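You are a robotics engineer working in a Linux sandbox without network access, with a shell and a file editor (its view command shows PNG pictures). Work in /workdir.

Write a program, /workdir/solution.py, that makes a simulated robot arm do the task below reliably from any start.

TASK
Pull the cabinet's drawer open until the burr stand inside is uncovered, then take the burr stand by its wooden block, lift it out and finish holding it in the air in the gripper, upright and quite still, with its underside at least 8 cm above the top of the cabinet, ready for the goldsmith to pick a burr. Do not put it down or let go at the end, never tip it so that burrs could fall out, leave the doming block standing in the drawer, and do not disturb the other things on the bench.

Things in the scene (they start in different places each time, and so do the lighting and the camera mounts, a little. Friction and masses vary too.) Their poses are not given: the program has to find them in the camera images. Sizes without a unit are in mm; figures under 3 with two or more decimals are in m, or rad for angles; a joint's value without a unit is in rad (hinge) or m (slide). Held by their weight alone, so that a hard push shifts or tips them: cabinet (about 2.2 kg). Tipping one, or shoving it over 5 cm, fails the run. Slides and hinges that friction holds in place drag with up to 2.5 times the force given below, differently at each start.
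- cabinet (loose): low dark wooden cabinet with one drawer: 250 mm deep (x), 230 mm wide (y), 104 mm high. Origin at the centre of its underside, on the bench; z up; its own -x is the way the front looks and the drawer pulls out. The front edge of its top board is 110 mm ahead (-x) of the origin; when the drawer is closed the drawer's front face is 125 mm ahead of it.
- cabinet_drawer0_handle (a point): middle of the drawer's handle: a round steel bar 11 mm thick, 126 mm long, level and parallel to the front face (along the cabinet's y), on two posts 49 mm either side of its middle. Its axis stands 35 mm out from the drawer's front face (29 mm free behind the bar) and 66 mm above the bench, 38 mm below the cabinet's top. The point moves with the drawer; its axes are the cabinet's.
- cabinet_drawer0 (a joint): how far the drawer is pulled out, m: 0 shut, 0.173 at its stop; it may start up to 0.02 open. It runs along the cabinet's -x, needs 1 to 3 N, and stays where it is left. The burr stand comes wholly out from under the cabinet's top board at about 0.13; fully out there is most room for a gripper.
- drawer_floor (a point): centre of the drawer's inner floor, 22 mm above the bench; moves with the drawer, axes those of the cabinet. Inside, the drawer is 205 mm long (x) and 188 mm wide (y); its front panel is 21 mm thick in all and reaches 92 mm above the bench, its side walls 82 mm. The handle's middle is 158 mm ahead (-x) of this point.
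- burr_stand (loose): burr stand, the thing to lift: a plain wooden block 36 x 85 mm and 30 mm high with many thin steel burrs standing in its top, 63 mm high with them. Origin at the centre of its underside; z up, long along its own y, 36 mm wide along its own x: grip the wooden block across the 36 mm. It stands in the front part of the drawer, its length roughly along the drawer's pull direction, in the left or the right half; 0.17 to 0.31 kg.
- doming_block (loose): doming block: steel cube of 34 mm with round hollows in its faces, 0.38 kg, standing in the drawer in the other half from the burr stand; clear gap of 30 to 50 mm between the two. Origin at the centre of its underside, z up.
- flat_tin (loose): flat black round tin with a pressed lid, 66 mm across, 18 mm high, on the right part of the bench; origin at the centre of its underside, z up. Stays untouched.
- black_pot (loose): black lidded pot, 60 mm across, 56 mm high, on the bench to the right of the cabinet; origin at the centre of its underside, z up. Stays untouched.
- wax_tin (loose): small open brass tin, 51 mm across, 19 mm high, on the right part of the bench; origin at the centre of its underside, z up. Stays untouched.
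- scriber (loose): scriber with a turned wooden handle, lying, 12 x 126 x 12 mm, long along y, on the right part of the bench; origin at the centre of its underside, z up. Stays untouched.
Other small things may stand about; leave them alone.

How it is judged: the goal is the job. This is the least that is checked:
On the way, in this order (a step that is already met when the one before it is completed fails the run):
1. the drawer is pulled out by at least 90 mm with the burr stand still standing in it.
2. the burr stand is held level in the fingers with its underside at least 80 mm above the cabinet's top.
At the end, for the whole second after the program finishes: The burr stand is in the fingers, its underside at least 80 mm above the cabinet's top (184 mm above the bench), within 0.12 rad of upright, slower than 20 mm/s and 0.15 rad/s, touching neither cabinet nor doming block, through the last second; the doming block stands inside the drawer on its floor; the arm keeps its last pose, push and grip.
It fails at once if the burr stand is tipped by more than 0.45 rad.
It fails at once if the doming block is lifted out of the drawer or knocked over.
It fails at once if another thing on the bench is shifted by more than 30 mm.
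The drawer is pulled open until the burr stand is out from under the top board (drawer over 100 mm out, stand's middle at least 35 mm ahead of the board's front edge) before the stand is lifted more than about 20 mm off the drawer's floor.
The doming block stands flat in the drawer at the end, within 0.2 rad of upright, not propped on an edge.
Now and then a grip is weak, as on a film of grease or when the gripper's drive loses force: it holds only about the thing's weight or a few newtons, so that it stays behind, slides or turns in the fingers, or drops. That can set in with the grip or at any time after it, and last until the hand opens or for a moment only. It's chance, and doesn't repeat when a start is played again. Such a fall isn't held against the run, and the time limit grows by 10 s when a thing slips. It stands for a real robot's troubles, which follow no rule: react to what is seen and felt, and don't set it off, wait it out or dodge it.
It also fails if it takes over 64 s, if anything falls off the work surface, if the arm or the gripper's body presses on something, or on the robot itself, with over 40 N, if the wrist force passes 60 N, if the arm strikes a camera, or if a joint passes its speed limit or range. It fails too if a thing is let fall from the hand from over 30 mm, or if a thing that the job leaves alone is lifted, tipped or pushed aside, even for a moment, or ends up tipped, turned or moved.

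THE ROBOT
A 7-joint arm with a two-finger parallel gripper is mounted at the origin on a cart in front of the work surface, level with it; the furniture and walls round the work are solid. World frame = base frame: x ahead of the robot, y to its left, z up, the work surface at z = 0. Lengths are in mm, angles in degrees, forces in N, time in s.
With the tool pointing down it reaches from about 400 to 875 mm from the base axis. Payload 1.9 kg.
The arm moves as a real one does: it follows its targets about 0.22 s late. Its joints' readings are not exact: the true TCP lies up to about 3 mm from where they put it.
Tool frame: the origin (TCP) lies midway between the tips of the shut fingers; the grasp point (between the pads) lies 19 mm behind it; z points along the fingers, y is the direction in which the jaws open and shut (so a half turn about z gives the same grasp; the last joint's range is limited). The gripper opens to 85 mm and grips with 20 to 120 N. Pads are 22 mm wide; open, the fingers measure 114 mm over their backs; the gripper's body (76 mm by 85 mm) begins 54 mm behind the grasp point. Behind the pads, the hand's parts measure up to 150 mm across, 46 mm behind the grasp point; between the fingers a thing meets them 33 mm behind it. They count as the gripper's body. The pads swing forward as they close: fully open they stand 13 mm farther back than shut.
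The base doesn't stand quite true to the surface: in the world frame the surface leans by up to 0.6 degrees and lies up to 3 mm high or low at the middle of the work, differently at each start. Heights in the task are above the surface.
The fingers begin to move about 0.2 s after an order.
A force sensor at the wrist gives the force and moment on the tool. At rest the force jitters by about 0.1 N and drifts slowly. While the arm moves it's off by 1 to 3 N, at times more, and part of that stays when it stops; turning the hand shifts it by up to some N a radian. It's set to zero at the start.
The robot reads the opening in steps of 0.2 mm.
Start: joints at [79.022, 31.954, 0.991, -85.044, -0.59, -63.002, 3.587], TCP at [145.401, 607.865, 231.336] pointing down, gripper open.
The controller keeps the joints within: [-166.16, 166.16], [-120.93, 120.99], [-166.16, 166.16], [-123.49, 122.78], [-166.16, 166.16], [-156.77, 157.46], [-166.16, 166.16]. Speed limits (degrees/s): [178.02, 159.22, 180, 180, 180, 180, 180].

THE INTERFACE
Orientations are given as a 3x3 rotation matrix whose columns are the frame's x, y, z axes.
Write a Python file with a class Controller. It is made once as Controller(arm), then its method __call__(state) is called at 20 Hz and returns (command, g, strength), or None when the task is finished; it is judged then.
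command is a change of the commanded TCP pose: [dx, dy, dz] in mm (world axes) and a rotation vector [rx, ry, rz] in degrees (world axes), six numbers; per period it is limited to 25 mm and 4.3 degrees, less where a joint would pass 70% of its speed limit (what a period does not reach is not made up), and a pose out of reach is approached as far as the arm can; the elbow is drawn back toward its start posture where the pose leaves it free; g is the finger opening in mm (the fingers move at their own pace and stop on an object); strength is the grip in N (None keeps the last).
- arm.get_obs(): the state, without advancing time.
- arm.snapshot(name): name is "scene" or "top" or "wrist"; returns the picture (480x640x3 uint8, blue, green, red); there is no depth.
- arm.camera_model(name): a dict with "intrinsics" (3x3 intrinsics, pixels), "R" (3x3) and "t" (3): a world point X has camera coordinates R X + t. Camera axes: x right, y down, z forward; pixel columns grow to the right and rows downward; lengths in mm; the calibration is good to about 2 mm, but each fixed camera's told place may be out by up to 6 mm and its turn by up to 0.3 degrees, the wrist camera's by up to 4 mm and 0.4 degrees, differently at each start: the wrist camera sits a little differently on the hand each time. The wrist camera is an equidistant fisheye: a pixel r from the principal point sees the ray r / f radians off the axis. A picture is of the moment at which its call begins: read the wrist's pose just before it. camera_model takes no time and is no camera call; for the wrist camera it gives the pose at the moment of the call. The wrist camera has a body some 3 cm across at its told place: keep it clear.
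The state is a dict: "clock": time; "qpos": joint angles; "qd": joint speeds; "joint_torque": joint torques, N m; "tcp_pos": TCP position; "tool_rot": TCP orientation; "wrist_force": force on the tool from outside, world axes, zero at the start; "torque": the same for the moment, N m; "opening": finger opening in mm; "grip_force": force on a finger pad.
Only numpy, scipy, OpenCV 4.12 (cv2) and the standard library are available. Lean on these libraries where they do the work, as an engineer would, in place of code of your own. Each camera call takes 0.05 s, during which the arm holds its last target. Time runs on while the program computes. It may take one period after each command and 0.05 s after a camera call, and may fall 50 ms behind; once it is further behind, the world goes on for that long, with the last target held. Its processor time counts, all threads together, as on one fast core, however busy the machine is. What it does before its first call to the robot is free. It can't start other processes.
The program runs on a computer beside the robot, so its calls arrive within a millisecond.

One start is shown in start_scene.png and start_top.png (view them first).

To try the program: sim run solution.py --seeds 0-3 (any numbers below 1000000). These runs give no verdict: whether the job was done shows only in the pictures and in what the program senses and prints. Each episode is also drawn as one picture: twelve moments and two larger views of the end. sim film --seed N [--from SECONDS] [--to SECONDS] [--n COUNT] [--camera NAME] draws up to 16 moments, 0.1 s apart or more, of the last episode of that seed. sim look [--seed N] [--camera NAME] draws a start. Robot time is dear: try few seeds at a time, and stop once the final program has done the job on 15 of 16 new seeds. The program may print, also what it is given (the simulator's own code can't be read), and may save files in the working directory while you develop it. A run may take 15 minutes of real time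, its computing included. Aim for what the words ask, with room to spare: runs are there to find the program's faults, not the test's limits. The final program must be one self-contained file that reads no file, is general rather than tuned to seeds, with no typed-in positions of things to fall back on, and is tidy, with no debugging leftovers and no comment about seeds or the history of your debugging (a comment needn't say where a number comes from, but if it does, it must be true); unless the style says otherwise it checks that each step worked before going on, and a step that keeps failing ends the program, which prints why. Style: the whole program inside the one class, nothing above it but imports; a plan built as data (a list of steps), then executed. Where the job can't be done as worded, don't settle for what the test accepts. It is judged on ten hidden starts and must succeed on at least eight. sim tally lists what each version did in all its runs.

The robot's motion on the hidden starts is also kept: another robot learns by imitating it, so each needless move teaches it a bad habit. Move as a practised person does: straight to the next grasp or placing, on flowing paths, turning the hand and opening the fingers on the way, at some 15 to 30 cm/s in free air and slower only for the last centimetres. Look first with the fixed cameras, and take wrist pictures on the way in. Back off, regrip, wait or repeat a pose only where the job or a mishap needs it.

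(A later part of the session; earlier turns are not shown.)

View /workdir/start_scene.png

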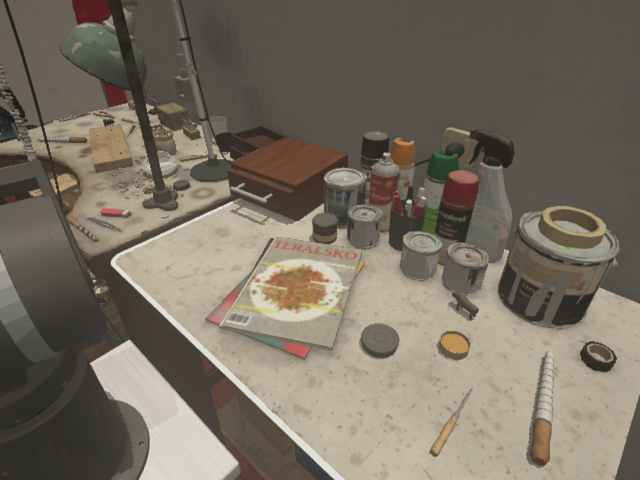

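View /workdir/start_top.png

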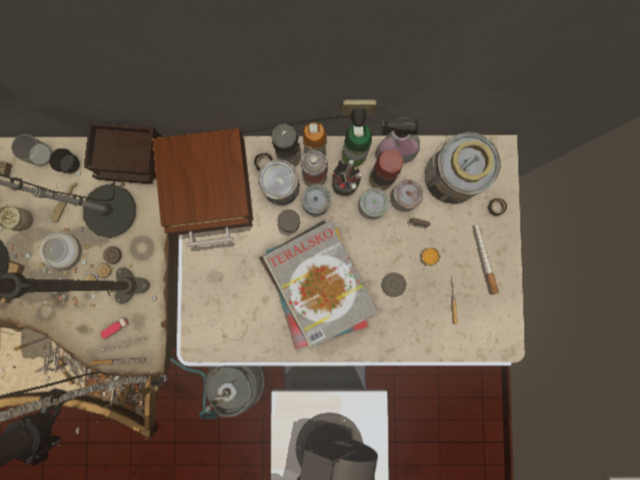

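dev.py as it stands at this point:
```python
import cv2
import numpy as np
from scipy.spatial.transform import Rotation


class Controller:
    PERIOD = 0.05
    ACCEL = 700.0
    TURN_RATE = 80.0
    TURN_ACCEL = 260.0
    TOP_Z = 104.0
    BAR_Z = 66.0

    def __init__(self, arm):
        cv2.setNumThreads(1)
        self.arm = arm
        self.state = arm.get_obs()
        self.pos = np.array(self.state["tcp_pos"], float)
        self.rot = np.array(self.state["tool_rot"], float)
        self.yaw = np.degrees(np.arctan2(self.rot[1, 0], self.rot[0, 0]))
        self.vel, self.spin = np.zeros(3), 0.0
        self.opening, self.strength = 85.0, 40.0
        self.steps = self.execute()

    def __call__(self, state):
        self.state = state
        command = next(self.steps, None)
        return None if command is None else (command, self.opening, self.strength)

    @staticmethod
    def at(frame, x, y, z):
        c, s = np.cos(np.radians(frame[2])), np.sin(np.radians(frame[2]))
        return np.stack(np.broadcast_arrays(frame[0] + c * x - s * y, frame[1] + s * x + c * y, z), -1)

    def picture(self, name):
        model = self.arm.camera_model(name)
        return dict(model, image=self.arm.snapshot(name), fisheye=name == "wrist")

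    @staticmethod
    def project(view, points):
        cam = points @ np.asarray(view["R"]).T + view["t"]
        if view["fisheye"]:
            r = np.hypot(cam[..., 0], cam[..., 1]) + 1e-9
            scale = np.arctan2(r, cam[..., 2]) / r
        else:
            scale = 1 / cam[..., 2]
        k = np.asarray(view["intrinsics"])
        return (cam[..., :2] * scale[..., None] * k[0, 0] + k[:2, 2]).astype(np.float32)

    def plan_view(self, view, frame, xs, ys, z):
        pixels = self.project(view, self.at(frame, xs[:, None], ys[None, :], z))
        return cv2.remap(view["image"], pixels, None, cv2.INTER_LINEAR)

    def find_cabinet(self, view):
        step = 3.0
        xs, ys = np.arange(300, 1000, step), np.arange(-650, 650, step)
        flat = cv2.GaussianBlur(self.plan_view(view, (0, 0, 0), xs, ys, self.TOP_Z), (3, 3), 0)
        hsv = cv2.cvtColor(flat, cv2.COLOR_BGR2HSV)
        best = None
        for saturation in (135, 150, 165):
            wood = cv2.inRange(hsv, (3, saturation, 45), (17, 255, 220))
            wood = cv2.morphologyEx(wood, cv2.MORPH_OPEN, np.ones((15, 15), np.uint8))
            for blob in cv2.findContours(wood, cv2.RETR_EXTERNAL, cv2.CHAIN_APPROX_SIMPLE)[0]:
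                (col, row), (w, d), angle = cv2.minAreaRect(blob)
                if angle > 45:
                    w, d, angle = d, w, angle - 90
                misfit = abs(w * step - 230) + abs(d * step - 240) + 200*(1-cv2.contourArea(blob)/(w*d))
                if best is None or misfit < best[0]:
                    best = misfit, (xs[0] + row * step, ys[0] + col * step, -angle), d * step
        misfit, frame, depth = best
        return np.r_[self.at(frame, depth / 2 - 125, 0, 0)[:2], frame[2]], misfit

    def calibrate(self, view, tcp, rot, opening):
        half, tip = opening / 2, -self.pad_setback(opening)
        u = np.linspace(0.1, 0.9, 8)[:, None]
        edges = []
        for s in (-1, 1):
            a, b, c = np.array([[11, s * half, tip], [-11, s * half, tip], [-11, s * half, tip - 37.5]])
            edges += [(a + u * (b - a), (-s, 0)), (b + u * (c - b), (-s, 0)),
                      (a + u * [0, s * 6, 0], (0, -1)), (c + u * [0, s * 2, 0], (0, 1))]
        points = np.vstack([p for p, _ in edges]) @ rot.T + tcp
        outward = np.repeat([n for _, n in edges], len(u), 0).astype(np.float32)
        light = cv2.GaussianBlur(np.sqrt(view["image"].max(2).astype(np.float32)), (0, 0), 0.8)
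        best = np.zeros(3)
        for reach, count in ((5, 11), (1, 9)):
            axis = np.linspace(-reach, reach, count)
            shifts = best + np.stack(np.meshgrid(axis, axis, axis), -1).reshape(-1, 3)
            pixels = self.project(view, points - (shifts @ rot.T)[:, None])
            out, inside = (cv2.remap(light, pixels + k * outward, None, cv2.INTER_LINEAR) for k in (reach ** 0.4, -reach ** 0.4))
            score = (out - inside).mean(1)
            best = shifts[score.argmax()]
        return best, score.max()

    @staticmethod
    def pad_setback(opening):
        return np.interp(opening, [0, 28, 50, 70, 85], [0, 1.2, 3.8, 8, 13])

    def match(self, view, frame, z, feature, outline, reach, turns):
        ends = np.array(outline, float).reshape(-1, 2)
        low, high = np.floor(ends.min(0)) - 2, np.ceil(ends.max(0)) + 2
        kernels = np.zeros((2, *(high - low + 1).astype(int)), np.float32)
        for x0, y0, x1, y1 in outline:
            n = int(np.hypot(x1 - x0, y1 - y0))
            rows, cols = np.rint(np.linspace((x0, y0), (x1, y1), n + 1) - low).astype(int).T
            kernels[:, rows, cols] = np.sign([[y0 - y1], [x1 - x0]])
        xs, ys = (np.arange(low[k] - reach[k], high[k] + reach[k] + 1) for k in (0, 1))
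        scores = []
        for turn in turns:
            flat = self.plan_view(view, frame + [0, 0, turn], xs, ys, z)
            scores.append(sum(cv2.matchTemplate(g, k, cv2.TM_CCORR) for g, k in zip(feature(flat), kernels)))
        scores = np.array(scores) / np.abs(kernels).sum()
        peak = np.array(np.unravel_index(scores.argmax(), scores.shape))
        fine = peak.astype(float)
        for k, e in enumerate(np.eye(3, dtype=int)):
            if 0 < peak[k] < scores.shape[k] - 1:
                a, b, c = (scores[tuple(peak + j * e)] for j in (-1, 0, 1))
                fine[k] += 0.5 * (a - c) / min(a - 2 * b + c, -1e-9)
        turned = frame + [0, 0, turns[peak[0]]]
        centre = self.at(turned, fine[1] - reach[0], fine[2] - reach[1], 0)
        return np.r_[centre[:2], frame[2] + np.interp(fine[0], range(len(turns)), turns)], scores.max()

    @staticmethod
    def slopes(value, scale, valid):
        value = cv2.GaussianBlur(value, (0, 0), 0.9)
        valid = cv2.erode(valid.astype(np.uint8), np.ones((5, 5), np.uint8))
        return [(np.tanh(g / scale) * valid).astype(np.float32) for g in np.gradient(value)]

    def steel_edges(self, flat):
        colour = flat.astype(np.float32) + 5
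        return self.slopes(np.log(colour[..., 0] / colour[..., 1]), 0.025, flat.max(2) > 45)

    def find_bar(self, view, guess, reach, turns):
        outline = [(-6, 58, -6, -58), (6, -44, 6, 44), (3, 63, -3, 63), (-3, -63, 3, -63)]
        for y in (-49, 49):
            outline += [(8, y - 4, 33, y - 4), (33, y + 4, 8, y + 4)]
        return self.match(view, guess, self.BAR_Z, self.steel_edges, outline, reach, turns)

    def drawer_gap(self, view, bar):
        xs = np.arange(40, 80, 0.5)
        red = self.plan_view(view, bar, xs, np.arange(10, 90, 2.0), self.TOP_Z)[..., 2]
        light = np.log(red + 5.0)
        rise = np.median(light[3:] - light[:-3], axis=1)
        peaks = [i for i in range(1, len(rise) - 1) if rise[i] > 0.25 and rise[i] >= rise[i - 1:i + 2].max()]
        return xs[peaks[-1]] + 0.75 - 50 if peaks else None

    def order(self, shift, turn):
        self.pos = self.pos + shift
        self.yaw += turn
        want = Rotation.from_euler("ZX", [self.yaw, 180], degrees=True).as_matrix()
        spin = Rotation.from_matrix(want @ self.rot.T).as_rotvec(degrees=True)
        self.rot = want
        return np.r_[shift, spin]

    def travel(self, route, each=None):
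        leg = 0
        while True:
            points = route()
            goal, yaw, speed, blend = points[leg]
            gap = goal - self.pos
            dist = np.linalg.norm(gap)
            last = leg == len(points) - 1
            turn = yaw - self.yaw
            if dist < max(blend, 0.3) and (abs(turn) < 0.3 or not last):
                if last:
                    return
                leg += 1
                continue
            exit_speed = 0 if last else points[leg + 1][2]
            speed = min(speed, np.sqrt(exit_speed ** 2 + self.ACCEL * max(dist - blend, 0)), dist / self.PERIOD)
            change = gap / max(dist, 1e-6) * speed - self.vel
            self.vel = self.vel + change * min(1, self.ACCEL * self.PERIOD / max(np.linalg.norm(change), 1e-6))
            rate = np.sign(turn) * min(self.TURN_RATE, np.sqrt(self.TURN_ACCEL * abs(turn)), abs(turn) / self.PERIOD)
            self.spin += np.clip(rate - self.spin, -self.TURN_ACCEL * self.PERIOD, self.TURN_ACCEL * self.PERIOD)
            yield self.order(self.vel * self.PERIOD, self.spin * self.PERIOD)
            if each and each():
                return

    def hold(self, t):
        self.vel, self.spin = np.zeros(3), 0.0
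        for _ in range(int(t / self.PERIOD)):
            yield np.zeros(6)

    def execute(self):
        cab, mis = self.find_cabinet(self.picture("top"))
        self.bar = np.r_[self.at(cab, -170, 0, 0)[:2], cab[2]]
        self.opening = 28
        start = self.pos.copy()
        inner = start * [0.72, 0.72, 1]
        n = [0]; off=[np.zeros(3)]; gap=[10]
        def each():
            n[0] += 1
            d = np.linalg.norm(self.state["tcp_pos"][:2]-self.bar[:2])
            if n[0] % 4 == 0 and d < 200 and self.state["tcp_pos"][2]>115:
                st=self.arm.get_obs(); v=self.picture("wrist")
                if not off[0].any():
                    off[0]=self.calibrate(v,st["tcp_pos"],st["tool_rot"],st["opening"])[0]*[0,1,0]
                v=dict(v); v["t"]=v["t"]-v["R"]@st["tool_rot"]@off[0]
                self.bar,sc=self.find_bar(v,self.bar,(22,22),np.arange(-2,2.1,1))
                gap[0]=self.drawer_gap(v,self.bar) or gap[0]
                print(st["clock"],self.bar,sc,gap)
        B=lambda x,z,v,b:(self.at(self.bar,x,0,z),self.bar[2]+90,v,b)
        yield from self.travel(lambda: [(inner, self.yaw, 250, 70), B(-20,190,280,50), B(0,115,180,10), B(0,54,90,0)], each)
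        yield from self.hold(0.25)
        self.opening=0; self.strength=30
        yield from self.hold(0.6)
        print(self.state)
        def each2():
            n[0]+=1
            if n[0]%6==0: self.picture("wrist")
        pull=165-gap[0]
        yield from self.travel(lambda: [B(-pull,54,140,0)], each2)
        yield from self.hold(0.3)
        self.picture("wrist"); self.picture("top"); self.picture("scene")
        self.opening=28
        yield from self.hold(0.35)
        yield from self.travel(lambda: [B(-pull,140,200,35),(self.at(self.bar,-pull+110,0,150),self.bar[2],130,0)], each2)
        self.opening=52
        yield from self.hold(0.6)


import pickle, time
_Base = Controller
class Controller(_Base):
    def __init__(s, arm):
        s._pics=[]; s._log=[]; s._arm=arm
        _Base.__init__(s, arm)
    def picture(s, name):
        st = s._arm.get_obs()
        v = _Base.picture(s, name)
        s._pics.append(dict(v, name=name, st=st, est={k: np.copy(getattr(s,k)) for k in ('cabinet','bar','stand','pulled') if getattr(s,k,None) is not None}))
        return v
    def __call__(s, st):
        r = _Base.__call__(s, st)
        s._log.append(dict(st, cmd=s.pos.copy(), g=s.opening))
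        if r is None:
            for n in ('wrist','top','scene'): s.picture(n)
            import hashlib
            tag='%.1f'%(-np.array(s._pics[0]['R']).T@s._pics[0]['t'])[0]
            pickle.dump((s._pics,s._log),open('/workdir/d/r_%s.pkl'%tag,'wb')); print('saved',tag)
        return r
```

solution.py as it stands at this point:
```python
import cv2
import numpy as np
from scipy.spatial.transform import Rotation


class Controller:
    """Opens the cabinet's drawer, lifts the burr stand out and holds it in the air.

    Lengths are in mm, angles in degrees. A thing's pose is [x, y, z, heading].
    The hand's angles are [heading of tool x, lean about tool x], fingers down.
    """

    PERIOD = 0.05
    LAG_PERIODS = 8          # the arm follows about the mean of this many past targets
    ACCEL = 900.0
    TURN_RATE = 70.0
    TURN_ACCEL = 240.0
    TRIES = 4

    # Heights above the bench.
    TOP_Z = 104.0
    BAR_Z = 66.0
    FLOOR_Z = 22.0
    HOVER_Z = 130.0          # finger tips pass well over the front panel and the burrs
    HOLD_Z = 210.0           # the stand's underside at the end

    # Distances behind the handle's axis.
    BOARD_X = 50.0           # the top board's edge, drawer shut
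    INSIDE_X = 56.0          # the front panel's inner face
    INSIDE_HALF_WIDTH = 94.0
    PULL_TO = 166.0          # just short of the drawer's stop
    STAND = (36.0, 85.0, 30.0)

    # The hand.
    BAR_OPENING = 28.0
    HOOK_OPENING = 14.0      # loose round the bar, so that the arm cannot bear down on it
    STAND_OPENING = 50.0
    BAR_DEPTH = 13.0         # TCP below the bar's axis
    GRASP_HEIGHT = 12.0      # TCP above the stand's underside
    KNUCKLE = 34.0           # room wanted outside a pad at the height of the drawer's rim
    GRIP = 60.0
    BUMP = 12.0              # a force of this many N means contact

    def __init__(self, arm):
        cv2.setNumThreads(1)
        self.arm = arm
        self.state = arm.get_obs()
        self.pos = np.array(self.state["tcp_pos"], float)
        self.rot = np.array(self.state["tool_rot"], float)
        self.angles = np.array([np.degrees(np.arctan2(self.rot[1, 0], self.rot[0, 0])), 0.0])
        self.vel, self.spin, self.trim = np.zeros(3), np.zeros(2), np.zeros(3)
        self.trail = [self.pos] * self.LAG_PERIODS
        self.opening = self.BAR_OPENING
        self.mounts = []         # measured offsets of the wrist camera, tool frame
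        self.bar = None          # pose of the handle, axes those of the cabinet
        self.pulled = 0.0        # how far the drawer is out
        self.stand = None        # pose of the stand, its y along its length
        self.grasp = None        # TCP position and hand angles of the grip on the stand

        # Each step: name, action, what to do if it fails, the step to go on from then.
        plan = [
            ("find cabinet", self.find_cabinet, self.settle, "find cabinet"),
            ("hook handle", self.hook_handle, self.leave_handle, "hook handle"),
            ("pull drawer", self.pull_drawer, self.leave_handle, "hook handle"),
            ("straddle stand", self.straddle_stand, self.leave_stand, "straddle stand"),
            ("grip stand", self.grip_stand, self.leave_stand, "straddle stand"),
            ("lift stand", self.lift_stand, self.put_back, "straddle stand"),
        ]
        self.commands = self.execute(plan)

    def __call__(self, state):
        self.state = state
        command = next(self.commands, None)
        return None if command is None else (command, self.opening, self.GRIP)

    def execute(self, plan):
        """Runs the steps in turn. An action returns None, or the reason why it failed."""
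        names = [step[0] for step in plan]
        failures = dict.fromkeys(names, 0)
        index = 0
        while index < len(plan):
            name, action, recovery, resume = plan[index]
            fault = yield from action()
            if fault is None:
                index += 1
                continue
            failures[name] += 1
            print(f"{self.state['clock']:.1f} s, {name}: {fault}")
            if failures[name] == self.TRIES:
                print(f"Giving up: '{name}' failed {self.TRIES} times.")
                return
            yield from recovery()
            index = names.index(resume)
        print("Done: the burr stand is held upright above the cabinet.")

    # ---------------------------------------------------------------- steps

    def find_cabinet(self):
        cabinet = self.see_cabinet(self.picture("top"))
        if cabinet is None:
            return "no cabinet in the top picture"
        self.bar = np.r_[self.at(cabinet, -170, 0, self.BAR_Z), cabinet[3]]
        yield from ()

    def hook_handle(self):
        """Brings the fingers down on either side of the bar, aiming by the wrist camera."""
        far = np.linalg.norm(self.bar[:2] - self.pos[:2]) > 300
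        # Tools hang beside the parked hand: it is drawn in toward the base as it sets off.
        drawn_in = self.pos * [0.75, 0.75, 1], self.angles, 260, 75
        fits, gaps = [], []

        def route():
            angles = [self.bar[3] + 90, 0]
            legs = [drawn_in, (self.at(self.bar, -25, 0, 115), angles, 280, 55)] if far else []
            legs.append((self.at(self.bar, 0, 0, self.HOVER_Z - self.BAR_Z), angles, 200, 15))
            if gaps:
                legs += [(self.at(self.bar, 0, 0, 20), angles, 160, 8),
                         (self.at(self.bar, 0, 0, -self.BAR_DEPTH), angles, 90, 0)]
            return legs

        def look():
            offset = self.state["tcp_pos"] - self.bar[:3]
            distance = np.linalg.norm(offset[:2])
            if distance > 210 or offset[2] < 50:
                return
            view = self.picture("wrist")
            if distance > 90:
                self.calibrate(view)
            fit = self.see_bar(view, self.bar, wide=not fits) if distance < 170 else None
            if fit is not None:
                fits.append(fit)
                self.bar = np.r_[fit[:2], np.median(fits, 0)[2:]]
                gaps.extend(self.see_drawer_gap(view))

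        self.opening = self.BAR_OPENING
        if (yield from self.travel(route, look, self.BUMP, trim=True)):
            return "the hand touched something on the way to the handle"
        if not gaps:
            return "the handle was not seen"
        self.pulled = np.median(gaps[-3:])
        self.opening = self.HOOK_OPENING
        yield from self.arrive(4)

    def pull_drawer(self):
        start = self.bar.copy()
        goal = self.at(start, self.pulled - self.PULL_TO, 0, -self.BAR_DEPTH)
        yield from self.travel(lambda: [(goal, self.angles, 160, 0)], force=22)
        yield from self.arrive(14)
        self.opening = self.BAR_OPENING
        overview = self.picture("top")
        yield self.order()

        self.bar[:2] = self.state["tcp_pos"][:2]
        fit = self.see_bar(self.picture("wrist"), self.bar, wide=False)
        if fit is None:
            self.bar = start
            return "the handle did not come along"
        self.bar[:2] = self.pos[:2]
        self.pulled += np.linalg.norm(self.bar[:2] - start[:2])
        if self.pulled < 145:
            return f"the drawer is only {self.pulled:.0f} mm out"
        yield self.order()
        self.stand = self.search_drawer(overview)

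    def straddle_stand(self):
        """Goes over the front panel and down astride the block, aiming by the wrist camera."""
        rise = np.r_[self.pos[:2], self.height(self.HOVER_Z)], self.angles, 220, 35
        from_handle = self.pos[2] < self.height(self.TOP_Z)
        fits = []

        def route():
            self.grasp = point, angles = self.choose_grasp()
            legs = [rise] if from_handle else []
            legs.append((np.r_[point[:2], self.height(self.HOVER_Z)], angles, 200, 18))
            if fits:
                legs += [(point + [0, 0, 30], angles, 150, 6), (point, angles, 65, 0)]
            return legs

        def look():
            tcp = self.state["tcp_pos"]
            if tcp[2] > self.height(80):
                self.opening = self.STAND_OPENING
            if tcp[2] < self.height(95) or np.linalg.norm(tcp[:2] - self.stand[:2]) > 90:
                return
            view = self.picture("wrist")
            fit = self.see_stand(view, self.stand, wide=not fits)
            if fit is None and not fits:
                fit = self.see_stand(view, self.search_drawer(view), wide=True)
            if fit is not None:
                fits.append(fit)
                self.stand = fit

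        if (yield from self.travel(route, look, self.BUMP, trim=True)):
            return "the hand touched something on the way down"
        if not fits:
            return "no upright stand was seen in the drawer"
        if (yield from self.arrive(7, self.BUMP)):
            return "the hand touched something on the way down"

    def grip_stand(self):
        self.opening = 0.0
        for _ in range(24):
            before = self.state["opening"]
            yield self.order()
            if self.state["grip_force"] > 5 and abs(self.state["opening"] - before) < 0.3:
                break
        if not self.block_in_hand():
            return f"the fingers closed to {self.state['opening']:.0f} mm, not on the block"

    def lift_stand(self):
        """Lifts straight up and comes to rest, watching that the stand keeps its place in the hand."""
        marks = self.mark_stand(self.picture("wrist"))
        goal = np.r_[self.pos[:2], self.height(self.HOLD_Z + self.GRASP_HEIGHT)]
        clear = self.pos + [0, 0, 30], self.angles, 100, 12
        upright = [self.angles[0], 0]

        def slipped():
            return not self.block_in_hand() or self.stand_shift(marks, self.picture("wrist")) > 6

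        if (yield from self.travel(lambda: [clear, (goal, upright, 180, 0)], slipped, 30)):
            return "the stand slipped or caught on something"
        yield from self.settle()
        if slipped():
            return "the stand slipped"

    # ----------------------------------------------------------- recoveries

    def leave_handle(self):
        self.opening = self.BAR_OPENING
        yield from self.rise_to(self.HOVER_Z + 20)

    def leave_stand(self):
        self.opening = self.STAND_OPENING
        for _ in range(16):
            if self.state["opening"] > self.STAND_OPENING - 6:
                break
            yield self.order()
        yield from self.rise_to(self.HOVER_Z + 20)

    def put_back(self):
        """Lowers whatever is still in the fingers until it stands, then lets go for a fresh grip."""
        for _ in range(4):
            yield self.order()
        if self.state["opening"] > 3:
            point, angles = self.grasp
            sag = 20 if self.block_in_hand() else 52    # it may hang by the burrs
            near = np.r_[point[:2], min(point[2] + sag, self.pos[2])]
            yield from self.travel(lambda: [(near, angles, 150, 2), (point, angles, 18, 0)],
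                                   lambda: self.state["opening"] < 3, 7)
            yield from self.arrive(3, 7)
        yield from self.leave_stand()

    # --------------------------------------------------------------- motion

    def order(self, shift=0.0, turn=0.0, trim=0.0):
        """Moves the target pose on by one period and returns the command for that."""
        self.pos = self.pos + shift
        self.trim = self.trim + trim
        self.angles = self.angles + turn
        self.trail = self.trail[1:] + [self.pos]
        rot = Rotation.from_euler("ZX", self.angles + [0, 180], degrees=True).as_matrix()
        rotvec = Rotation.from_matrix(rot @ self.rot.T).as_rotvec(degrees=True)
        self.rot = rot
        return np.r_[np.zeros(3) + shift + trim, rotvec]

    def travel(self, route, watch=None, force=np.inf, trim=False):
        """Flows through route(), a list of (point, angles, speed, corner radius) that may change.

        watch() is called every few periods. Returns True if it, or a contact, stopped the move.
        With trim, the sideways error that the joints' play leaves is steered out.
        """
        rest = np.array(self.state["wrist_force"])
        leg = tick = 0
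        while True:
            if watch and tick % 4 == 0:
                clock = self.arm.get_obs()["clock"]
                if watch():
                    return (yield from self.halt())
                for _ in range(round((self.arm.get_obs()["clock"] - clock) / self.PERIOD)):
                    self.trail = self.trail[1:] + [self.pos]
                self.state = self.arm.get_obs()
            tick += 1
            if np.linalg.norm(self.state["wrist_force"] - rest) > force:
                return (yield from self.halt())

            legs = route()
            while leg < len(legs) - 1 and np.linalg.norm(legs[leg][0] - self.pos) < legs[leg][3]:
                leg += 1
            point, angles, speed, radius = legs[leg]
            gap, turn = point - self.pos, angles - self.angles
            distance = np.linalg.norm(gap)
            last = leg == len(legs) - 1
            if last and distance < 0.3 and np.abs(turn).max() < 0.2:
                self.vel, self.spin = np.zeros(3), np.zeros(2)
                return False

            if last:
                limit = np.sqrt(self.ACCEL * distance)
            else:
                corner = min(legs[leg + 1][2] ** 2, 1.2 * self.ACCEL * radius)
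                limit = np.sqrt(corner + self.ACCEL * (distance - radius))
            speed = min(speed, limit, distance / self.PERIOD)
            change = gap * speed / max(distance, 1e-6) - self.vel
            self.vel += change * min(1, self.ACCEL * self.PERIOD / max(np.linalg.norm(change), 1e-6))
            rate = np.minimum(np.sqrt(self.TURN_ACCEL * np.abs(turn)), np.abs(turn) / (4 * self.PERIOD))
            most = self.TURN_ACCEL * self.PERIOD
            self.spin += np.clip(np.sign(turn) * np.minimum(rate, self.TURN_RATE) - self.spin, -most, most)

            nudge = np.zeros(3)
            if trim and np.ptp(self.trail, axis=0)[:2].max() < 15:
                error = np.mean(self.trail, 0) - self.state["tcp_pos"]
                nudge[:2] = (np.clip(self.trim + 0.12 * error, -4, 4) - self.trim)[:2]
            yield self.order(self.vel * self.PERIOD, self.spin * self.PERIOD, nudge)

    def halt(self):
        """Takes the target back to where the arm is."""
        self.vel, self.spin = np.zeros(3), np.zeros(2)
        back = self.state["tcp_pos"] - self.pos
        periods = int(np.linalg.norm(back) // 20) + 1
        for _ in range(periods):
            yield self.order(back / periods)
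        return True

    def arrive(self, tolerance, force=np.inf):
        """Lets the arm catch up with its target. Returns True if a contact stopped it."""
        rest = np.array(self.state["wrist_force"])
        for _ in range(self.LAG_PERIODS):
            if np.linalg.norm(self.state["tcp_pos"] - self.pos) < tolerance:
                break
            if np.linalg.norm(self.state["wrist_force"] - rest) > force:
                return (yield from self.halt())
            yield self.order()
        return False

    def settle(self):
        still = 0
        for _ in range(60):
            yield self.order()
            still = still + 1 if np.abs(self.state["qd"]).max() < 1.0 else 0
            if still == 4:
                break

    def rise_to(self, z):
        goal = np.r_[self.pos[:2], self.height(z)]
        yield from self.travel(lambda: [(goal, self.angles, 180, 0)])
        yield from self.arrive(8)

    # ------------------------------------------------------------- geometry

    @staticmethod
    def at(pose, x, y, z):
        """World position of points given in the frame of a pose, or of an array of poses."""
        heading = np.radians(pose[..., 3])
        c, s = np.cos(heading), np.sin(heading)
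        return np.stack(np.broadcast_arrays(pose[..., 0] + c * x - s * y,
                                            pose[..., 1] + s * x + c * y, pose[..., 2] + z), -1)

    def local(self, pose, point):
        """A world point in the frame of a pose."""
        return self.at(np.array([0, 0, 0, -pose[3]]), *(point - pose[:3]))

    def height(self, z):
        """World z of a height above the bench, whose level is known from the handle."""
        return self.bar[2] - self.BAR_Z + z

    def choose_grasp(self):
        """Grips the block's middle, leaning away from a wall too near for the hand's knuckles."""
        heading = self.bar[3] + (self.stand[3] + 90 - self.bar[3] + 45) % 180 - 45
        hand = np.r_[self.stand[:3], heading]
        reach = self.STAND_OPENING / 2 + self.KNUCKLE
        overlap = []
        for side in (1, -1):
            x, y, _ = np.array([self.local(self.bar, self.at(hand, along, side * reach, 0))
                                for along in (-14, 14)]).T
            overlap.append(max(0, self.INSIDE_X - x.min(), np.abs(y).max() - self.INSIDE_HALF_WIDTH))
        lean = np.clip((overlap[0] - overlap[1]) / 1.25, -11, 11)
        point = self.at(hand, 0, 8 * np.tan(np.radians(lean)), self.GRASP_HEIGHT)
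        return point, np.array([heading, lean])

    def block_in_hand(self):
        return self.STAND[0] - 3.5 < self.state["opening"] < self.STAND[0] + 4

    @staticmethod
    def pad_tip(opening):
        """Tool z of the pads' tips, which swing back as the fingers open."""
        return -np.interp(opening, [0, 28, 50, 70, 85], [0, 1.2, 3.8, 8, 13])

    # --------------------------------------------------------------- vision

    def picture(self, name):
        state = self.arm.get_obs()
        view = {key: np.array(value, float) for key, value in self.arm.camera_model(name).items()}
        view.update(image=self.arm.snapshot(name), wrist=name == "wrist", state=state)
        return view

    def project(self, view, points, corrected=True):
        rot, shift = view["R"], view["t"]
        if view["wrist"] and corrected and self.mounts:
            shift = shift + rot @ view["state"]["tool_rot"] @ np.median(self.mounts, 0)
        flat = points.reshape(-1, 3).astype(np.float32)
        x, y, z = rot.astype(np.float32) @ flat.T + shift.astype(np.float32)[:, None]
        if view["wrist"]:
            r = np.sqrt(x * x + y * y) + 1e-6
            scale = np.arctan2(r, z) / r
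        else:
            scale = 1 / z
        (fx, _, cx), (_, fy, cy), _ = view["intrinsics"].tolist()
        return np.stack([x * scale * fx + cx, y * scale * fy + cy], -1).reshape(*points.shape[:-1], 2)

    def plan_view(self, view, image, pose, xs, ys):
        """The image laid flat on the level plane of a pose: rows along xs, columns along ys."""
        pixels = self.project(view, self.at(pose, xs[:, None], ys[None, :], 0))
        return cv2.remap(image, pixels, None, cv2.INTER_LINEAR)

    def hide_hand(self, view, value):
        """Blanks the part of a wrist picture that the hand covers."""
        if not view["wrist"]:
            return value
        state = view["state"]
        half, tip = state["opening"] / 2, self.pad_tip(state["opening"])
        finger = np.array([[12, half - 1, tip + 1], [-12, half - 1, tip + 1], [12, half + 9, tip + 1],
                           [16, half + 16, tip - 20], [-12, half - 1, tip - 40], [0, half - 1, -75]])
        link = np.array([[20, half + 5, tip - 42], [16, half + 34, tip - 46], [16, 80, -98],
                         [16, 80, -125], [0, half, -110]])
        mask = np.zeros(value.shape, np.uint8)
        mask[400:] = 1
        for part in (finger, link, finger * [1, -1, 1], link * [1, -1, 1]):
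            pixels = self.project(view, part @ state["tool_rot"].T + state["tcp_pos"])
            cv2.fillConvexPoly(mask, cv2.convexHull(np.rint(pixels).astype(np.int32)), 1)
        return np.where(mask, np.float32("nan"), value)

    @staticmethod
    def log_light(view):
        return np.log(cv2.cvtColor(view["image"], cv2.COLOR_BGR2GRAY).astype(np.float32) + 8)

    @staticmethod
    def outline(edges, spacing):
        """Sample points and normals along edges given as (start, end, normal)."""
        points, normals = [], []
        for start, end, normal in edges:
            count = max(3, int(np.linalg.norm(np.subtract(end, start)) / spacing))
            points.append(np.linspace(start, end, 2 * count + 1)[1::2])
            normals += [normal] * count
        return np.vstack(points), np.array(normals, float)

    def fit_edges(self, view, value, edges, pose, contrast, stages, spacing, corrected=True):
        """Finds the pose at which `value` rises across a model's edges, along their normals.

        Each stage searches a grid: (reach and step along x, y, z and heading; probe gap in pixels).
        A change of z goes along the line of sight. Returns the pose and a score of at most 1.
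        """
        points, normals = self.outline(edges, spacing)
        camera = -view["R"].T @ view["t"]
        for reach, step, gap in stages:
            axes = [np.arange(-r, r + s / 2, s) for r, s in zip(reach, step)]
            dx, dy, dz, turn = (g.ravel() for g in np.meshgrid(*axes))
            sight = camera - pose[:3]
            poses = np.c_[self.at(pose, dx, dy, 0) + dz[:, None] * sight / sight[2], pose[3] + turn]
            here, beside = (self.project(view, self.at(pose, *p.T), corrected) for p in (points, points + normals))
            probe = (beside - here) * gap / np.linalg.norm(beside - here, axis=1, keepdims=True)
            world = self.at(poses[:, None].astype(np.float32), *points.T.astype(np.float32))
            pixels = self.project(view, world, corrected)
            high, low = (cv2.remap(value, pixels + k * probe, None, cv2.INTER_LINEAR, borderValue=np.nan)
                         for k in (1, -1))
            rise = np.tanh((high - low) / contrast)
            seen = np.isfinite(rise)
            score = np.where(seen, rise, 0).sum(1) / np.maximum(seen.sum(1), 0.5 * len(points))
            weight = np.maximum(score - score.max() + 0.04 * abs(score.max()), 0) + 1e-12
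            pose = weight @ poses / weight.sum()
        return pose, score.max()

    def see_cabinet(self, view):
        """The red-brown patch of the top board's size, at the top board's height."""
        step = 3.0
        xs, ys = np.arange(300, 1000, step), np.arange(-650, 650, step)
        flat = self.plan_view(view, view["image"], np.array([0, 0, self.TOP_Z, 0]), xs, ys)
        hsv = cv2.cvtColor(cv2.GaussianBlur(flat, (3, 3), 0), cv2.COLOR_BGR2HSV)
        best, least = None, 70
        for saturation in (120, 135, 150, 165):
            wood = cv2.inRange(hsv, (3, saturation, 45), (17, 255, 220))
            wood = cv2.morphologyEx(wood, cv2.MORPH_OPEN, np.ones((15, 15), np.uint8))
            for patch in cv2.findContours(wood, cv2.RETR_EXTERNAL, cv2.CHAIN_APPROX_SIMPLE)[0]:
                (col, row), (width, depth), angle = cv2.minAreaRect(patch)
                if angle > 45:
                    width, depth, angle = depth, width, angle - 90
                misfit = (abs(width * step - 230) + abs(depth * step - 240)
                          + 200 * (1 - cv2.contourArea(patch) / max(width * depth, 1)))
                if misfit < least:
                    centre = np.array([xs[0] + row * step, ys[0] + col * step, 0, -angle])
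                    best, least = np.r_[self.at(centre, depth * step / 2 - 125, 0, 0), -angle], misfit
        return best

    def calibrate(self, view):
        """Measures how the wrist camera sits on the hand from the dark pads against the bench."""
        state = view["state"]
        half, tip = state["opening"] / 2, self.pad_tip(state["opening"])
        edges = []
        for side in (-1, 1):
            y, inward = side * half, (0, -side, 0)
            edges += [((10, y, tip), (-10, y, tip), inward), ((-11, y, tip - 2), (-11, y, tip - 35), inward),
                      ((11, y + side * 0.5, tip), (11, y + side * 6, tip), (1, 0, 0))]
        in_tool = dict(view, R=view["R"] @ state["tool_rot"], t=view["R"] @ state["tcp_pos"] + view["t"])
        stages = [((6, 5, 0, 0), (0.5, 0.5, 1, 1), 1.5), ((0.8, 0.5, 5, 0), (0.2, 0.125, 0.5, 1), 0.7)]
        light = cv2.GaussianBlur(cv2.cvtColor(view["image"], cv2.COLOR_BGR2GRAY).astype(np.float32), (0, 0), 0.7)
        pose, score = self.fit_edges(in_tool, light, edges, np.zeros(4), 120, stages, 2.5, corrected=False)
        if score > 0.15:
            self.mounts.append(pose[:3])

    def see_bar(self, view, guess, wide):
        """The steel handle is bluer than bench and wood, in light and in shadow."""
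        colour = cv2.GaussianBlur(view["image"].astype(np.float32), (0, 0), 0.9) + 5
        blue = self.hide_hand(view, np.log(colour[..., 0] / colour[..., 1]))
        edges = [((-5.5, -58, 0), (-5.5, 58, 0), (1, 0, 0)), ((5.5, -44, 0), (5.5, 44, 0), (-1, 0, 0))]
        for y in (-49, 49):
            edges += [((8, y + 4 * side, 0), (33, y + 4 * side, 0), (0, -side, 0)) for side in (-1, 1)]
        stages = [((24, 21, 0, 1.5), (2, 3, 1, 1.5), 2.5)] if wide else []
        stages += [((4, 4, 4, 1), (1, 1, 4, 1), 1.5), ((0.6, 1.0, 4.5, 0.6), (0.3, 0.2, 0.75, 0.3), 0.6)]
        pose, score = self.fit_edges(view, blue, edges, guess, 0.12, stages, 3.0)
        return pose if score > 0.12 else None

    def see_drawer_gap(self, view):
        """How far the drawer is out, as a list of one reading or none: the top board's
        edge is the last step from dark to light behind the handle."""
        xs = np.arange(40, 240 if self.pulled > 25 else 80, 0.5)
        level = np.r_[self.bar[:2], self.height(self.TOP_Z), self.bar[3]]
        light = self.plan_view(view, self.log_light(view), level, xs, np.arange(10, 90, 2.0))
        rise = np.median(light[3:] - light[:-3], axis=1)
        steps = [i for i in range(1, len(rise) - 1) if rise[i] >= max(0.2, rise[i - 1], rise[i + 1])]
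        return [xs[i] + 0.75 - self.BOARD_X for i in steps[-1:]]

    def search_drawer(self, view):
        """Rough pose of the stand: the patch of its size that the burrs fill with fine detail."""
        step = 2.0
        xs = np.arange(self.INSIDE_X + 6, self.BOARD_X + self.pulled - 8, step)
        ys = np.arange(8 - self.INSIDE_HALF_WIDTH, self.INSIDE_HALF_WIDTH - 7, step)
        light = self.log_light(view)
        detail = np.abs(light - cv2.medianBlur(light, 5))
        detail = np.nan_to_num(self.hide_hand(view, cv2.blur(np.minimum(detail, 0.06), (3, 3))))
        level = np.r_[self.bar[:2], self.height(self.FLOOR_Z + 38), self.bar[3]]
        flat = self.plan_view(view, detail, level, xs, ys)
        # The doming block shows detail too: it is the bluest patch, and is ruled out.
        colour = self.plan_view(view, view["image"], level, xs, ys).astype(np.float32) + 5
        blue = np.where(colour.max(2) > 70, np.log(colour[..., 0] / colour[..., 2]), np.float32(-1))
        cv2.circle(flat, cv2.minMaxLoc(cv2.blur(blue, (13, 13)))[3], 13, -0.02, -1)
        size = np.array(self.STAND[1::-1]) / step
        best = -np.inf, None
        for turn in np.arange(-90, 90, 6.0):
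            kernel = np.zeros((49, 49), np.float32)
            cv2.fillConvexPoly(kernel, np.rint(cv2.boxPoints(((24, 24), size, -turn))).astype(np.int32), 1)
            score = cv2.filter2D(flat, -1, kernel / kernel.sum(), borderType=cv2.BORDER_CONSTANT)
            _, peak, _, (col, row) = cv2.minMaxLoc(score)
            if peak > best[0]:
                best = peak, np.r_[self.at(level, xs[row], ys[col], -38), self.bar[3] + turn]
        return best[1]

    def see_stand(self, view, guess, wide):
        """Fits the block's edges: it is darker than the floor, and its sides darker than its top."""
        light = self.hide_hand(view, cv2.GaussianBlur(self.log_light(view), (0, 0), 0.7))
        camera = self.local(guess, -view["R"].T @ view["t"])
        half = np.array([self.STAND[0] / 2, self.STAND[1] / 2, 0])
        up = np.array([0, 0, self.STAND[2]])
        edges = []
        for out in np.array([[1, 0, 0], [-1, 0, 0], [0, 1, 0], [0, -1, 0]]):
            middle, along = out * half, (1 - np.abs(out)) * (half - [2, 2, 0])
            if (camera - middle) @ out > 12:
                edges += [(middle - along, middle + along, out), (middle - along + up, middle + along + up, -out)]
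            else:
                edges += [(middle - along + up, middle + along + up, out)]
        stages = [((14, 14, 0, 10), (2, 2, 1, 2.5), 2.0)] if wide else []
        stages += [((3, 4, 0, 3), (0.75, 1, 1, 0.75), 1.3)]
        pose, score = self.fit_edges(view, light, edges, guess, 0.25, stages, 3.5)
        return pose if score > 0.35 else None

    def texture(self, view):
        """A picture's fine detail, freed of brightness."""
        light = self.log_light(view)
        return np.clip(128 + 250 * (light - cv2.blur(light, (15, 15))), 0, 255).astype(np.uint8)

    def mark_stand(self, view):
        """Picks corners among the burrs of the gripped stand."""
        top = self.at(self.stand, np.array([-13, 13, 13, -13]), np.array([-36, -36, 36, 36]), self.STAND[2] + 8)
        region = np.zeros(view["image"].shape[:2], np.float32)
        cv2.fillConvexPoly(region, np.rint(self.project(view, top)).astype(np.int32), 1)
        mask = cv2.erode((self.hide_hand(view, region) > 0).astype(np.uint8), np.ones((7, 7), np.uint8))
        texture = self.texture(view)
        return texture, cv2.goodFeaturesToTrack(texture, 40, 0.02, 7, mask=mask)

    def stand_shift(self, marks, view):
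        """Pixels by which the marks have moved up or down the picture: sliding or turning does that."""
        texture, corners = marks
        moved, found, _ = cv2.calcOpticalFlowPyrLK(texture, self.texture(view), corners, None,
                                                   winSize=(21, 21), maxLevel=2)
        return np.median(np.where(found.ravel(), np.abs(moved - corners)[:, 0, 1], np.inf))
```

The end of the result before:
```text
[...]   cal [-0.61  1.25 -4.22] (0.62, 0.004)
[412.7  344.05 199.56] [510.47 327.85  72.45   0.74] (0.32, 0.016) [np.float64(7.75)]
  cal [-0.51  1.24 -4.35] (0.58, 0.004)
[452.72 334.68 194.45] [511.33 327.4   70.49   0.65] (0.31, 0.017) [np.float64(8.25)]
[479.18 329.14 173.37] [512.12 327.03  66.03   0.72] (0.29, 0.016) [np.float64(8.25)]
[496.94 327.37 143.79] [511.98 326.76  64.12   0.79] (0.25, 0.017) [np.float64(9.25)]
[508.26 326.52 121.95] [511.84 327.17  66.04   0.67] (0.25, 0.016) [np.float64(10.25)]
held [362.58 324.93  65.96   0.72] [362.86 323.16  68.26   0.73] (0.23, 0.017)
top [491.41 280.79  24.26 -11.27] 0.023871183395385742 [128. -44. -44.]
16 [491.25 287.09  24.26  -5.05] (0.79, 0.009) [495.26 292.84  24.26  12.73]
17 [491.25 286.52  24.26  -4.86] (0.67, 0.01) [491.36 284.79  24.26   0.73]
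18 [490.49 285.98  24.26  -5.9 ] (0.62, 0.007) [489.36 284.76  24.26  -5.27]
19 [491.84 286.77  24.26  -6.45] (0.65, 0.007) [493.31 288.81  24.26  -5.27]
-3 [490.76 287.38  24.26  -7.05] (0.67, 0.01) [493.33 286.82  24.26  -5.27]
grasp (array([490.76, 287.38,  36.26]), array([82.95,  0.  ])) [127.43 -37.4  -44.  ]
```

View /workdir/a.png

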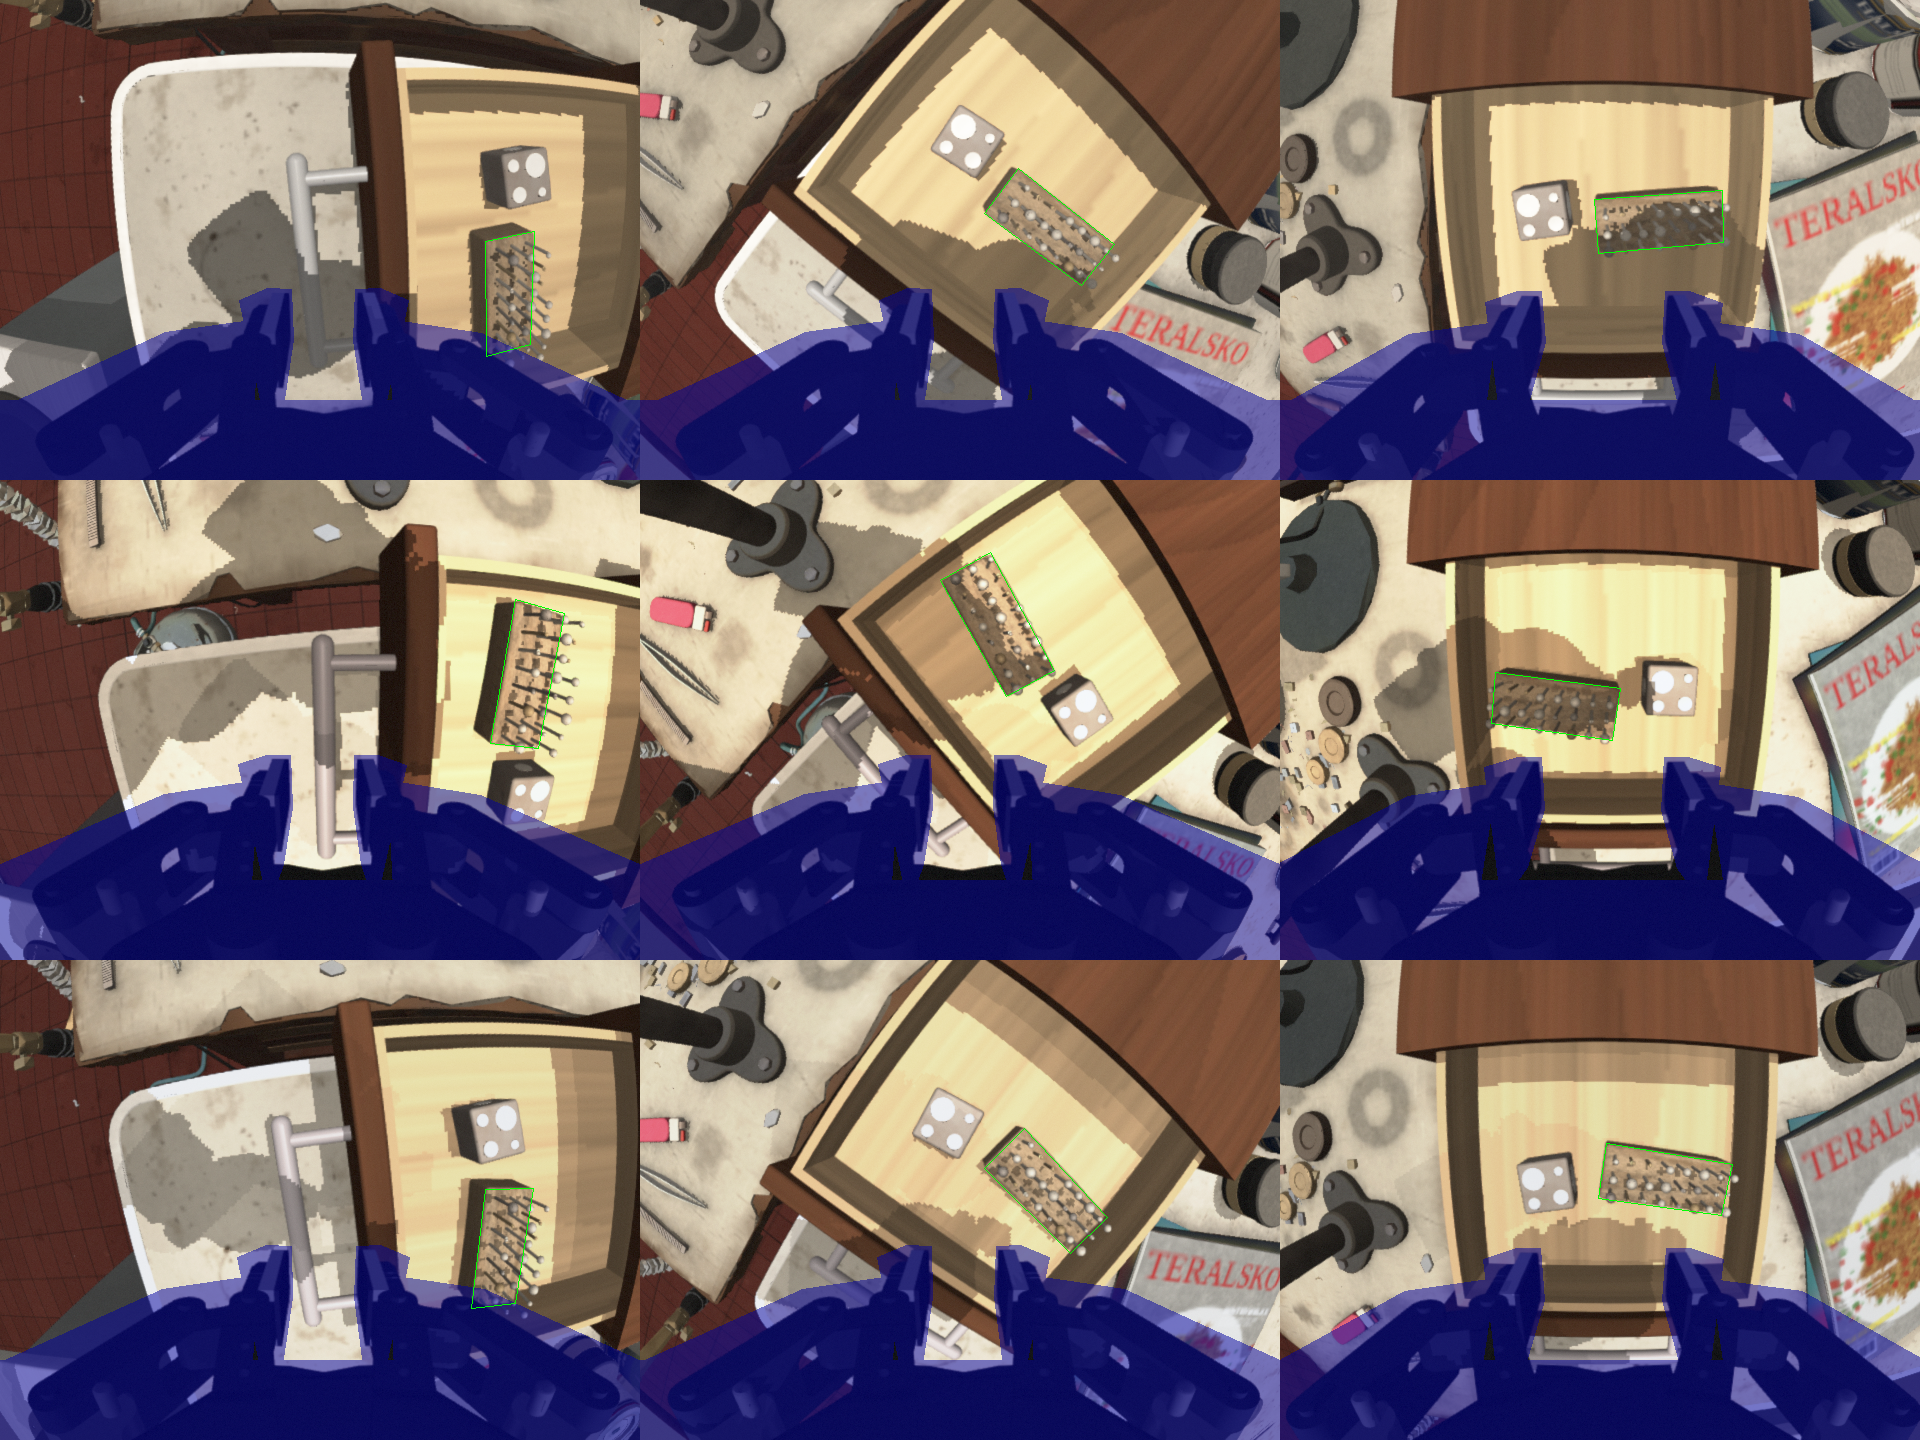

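```bash
cd /workdir; python3 - <<'E'
s=open('solution.py').read()
s=s.replace('''                fits.append(fit)
                self.bar = np.r_[fit[:2], np.median(fits, 0)[2:]]
''','''                fits.append((fit, self.camera(view)))
                self.bar = self.triangulate(fits)
''')
s=s.replace('''    def block_in_hand(self):''','''    def triangulate(self, fits):
        """The handle's pose from (pose, camera position) pairs: its height is where the lines
        of sight meet, and the last and nearest view says where it is at that height."""
        poses, cameras = (np.array(part) for part in zip(*fits))
        sight = poses[:, :3] - cameras
        slope = sight[:, :2] / sight[:, 2:]
        level = poses[:, :2] + slope * (self.BAR_Z - poses[:, 2:3])
        spread = slope - slope.mean(0)
        rise = -np.sum(spread * level) / (np.sum(spread ** 2) + 0.03)
        return np.r_[level[-1] + slope[-1] * rise, self.BAR_Z + rise, np.median(poses[:, 3])]

    def block_in_hand(self):''')
s=s.replace('''    def project(self, view, points, corrected=True):
        rot, shift = view["R"], view["t"]
        if view["wrist"] and corrected and self.mounts:
            shift = shift + rot @ view["state"]["tool_rot"] @ np.median(self.mounts, 0)
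        flat = points.reshape(-1, 3).astype(np.float32)
        x, y, z = rot.astype(np.float32) @ flat.T + shift.astype(np.float32)[:, None]
''','''    def camera(self, view):
        """The camera's position, with the wrist camera's measured offset taken out."""
        told = -view["R"].T @ view["t"]
        if view["wrist"] and self.mounts and not view.get("as told"):
            return told - view["state"]["tool_rot"] @ np.median(self.mounts, 0)
        return told

    def project(self, view, points):
        rays = (points.reshape(-1, 3) - self.camera(view).astype(np.float32)).astype(np.float32)
        x, y, z = view["R"].astype(np.float32) @ rays.T
''')
s=s.replace(", spacing, corrected=True):",", spacing):").replace("*p.T), corrected)","*p.T))").replace("world, corrected)","world)").replace(", corrected=False)",")")
s=s.replace('''        camera = -view["R"].T @ view["t"]
        for reach''','''        camera = self.camera(view)
        for reach''').replace('self.local(guess, -view["R"].T @ view["t"])','self.local(guess, self.camera(view))')
s=s.replace('''t=view["R"] @ state["tcp_pos"] + view["t"])
''','''t=view["R"] @ state["tcp_pos"] + view["t"])
        in_tool["as told"] = True
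''')
s=s.replace("stages += [((4, 4, 4, 1), (1, 1, 4, 1), 1.5), ((0.6, 1.0, 4.5, 0.6), (0.3, 0.2, 0.75, 0.3), 0.6)]","stages += [((5, 6, 0, 1), (1, 1, 1, 1), 1.5), ((0.8, 1.0, 0, 0.6), (0.2, 0.5, 1, 0.2), 1.0)]").replace("score > 0.12","score > 0.15")
s=s.replace("mask[400:] = 1","mask[385:] = 1")
open('solution.py','w').write(s)
E
cat > wrap.txt <<'E'


import pickle, time
_Base = Controller
class Controller(_Base):
    def __init__(s, arm):
        s._pics=[]; s._log=[]; s._ev=[]; s._arm=arm
        _Base.__init__(s, arm)
    def picture(s, name):
        v = _Base.picture(s, name)
        s._pics.append(dict(v, name=name, st=v['state'], est={k: np.copy(getattr(s,k)) for k in ('bar','stand','pulled','mounts') if getattr(s,k,None) is not None}))
        return v
    def fit_edges(s, view, *a):
        r=_Base.fit_edges(s, view, *a); s._ev.append((round(view['state']['clock'],2),'fit%.2f'%a[3],r[0],round(float(r[1]),2))); return r
    def search_drawer(s, view):
        r=_Base.search_drawer(s, view); s._ev.append((round(view['state']['clock'],2),'search',r,0)); return r
    def see_drawer_gap(s, view):
        r=_Base.see_drawer_gap(s, view); s._ev.append((round(view['state']['clock'],2),'gap',np.array(r),0)); return r
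    def stand_shift(s, m, view):
        r=_Base.stand_shift(s, m, view); s._ev.append((round(view['state']['clock'],2),'shift',np.array([r]),len(m[1]))); return r
    def __call__(s, st):
        r = _Base.__call__(s, st)
        s._log.append(dict(st, cmd=s.pos.copy(), g=s.opening, trim=s.trim.copy()))
        if r is None:
            for n in ('wrist','top','scene'): s.picture(n)
            tag='%.1f'%(-np.array(s._pics[0]['R']).T@s._pics[0]['t'])[0]
            pickle.dump((s._pics,s._log),open('/workdir/d/r_%s.pkl'%tag,'wb')); pickle.dump(s._ev,open('/workdir/d/e_%s.pkl'%tag,'wb'))
            np.set_printoptions(precision=1,suppress=True)
            print('tag',tag,'mount',np.median(s.mounts,0),'bar',s.bar,'pulled %.0f'%s.pulled,'stand',s.local(s.bar,s.stand[:3])[:2],'%.0f'%(s.stand[3]-s.bar[3]),'lean %.1f'%s.grasp[1][1])
            print('end open %.1f'%st['opening'],'F',st['wrist_force'],'z %.0f'%st['tcp_pos'][2],'shift',np.array([e[2][0] for e in s._ev if e[1]=='shift']),'min stand score',min(e[3] for e in s._ev if e[1]=='fit0.25'),'min bar',min(e[3] for e in s._ev if e[1]=='fit0.12'))
        return r
E
cat > ev.py <<'E'
import sys,pickle,numpy as np
np.set_printoptions(precision=1,suppress=True)
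for e in pickle.load(open('d/e_%s.pkl'%sys.argv[1],'rb')): print(*e)
E
mkdir -p old; mv d/r_* old/; cat solution.py wrap.txt > dev.py; sim run dev.py --seeds 0,5,7
```

```text
seed 0: ran (11.7 s)
  peaks (forces smoothed over 0.04 s; joint_speed as a share of its limit): {'wrist_N': 12.03, 'joint_speed': 0.33}
  printed:
    Done: the burr stand is held upright above the cabinet.
    tag 448.1 mount [-2.5  1.3 -2.7] bar [364.9 291.7  68.3   6.4] pulled 166 stand [130.2 -38.3] 5 lean 0.0
    end open 34.6 F [-1.   0.  -1.6] z 225 shift [0.  0.  0.3 0.2 0.2 0.2 0.2 0.3] min stand score 0.69 min bar 0.31
seed 5: ran (11.8 s)
  peaks (forces smoothed over 0.04 s; joint_speed as a share of its limit): {'wrist_N': 11.23, 'joint_speed': 0.22}
  printed:
    Done: the burr stand is held upright above the cabinet.
    tag 424.5 mount [ 2.5  1.  -0.3] bar [386.5 360.9  67.4  -4.3] pulled 166 stand [120.1  20.3] -7 lean 0.0
    end open 34.6 F [ 0.4 -0.2 -3.4] z 224 shift [0.  0.  0.3 0.3 0.3 0.4 0.3 0.3] min stand score 0.54 min bar 0.39
seed 7: stopped at 3.25 s: the force at the wrist passed 60 N (3.25 s)
  peaks (forces smoothed over 0.04 s; joint_speed as a share of its limit): {'wrist_N': 61.13, 'joint_speed': 0.21}
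seed 0 drawn, picture: /workdir/pics/film_18_0.png
seed 5 drawn, picture: /workdir/pics/film_18_5.png
seed 7 drawn, picture: /workdir/pics/film_18_7.png
3 run
```

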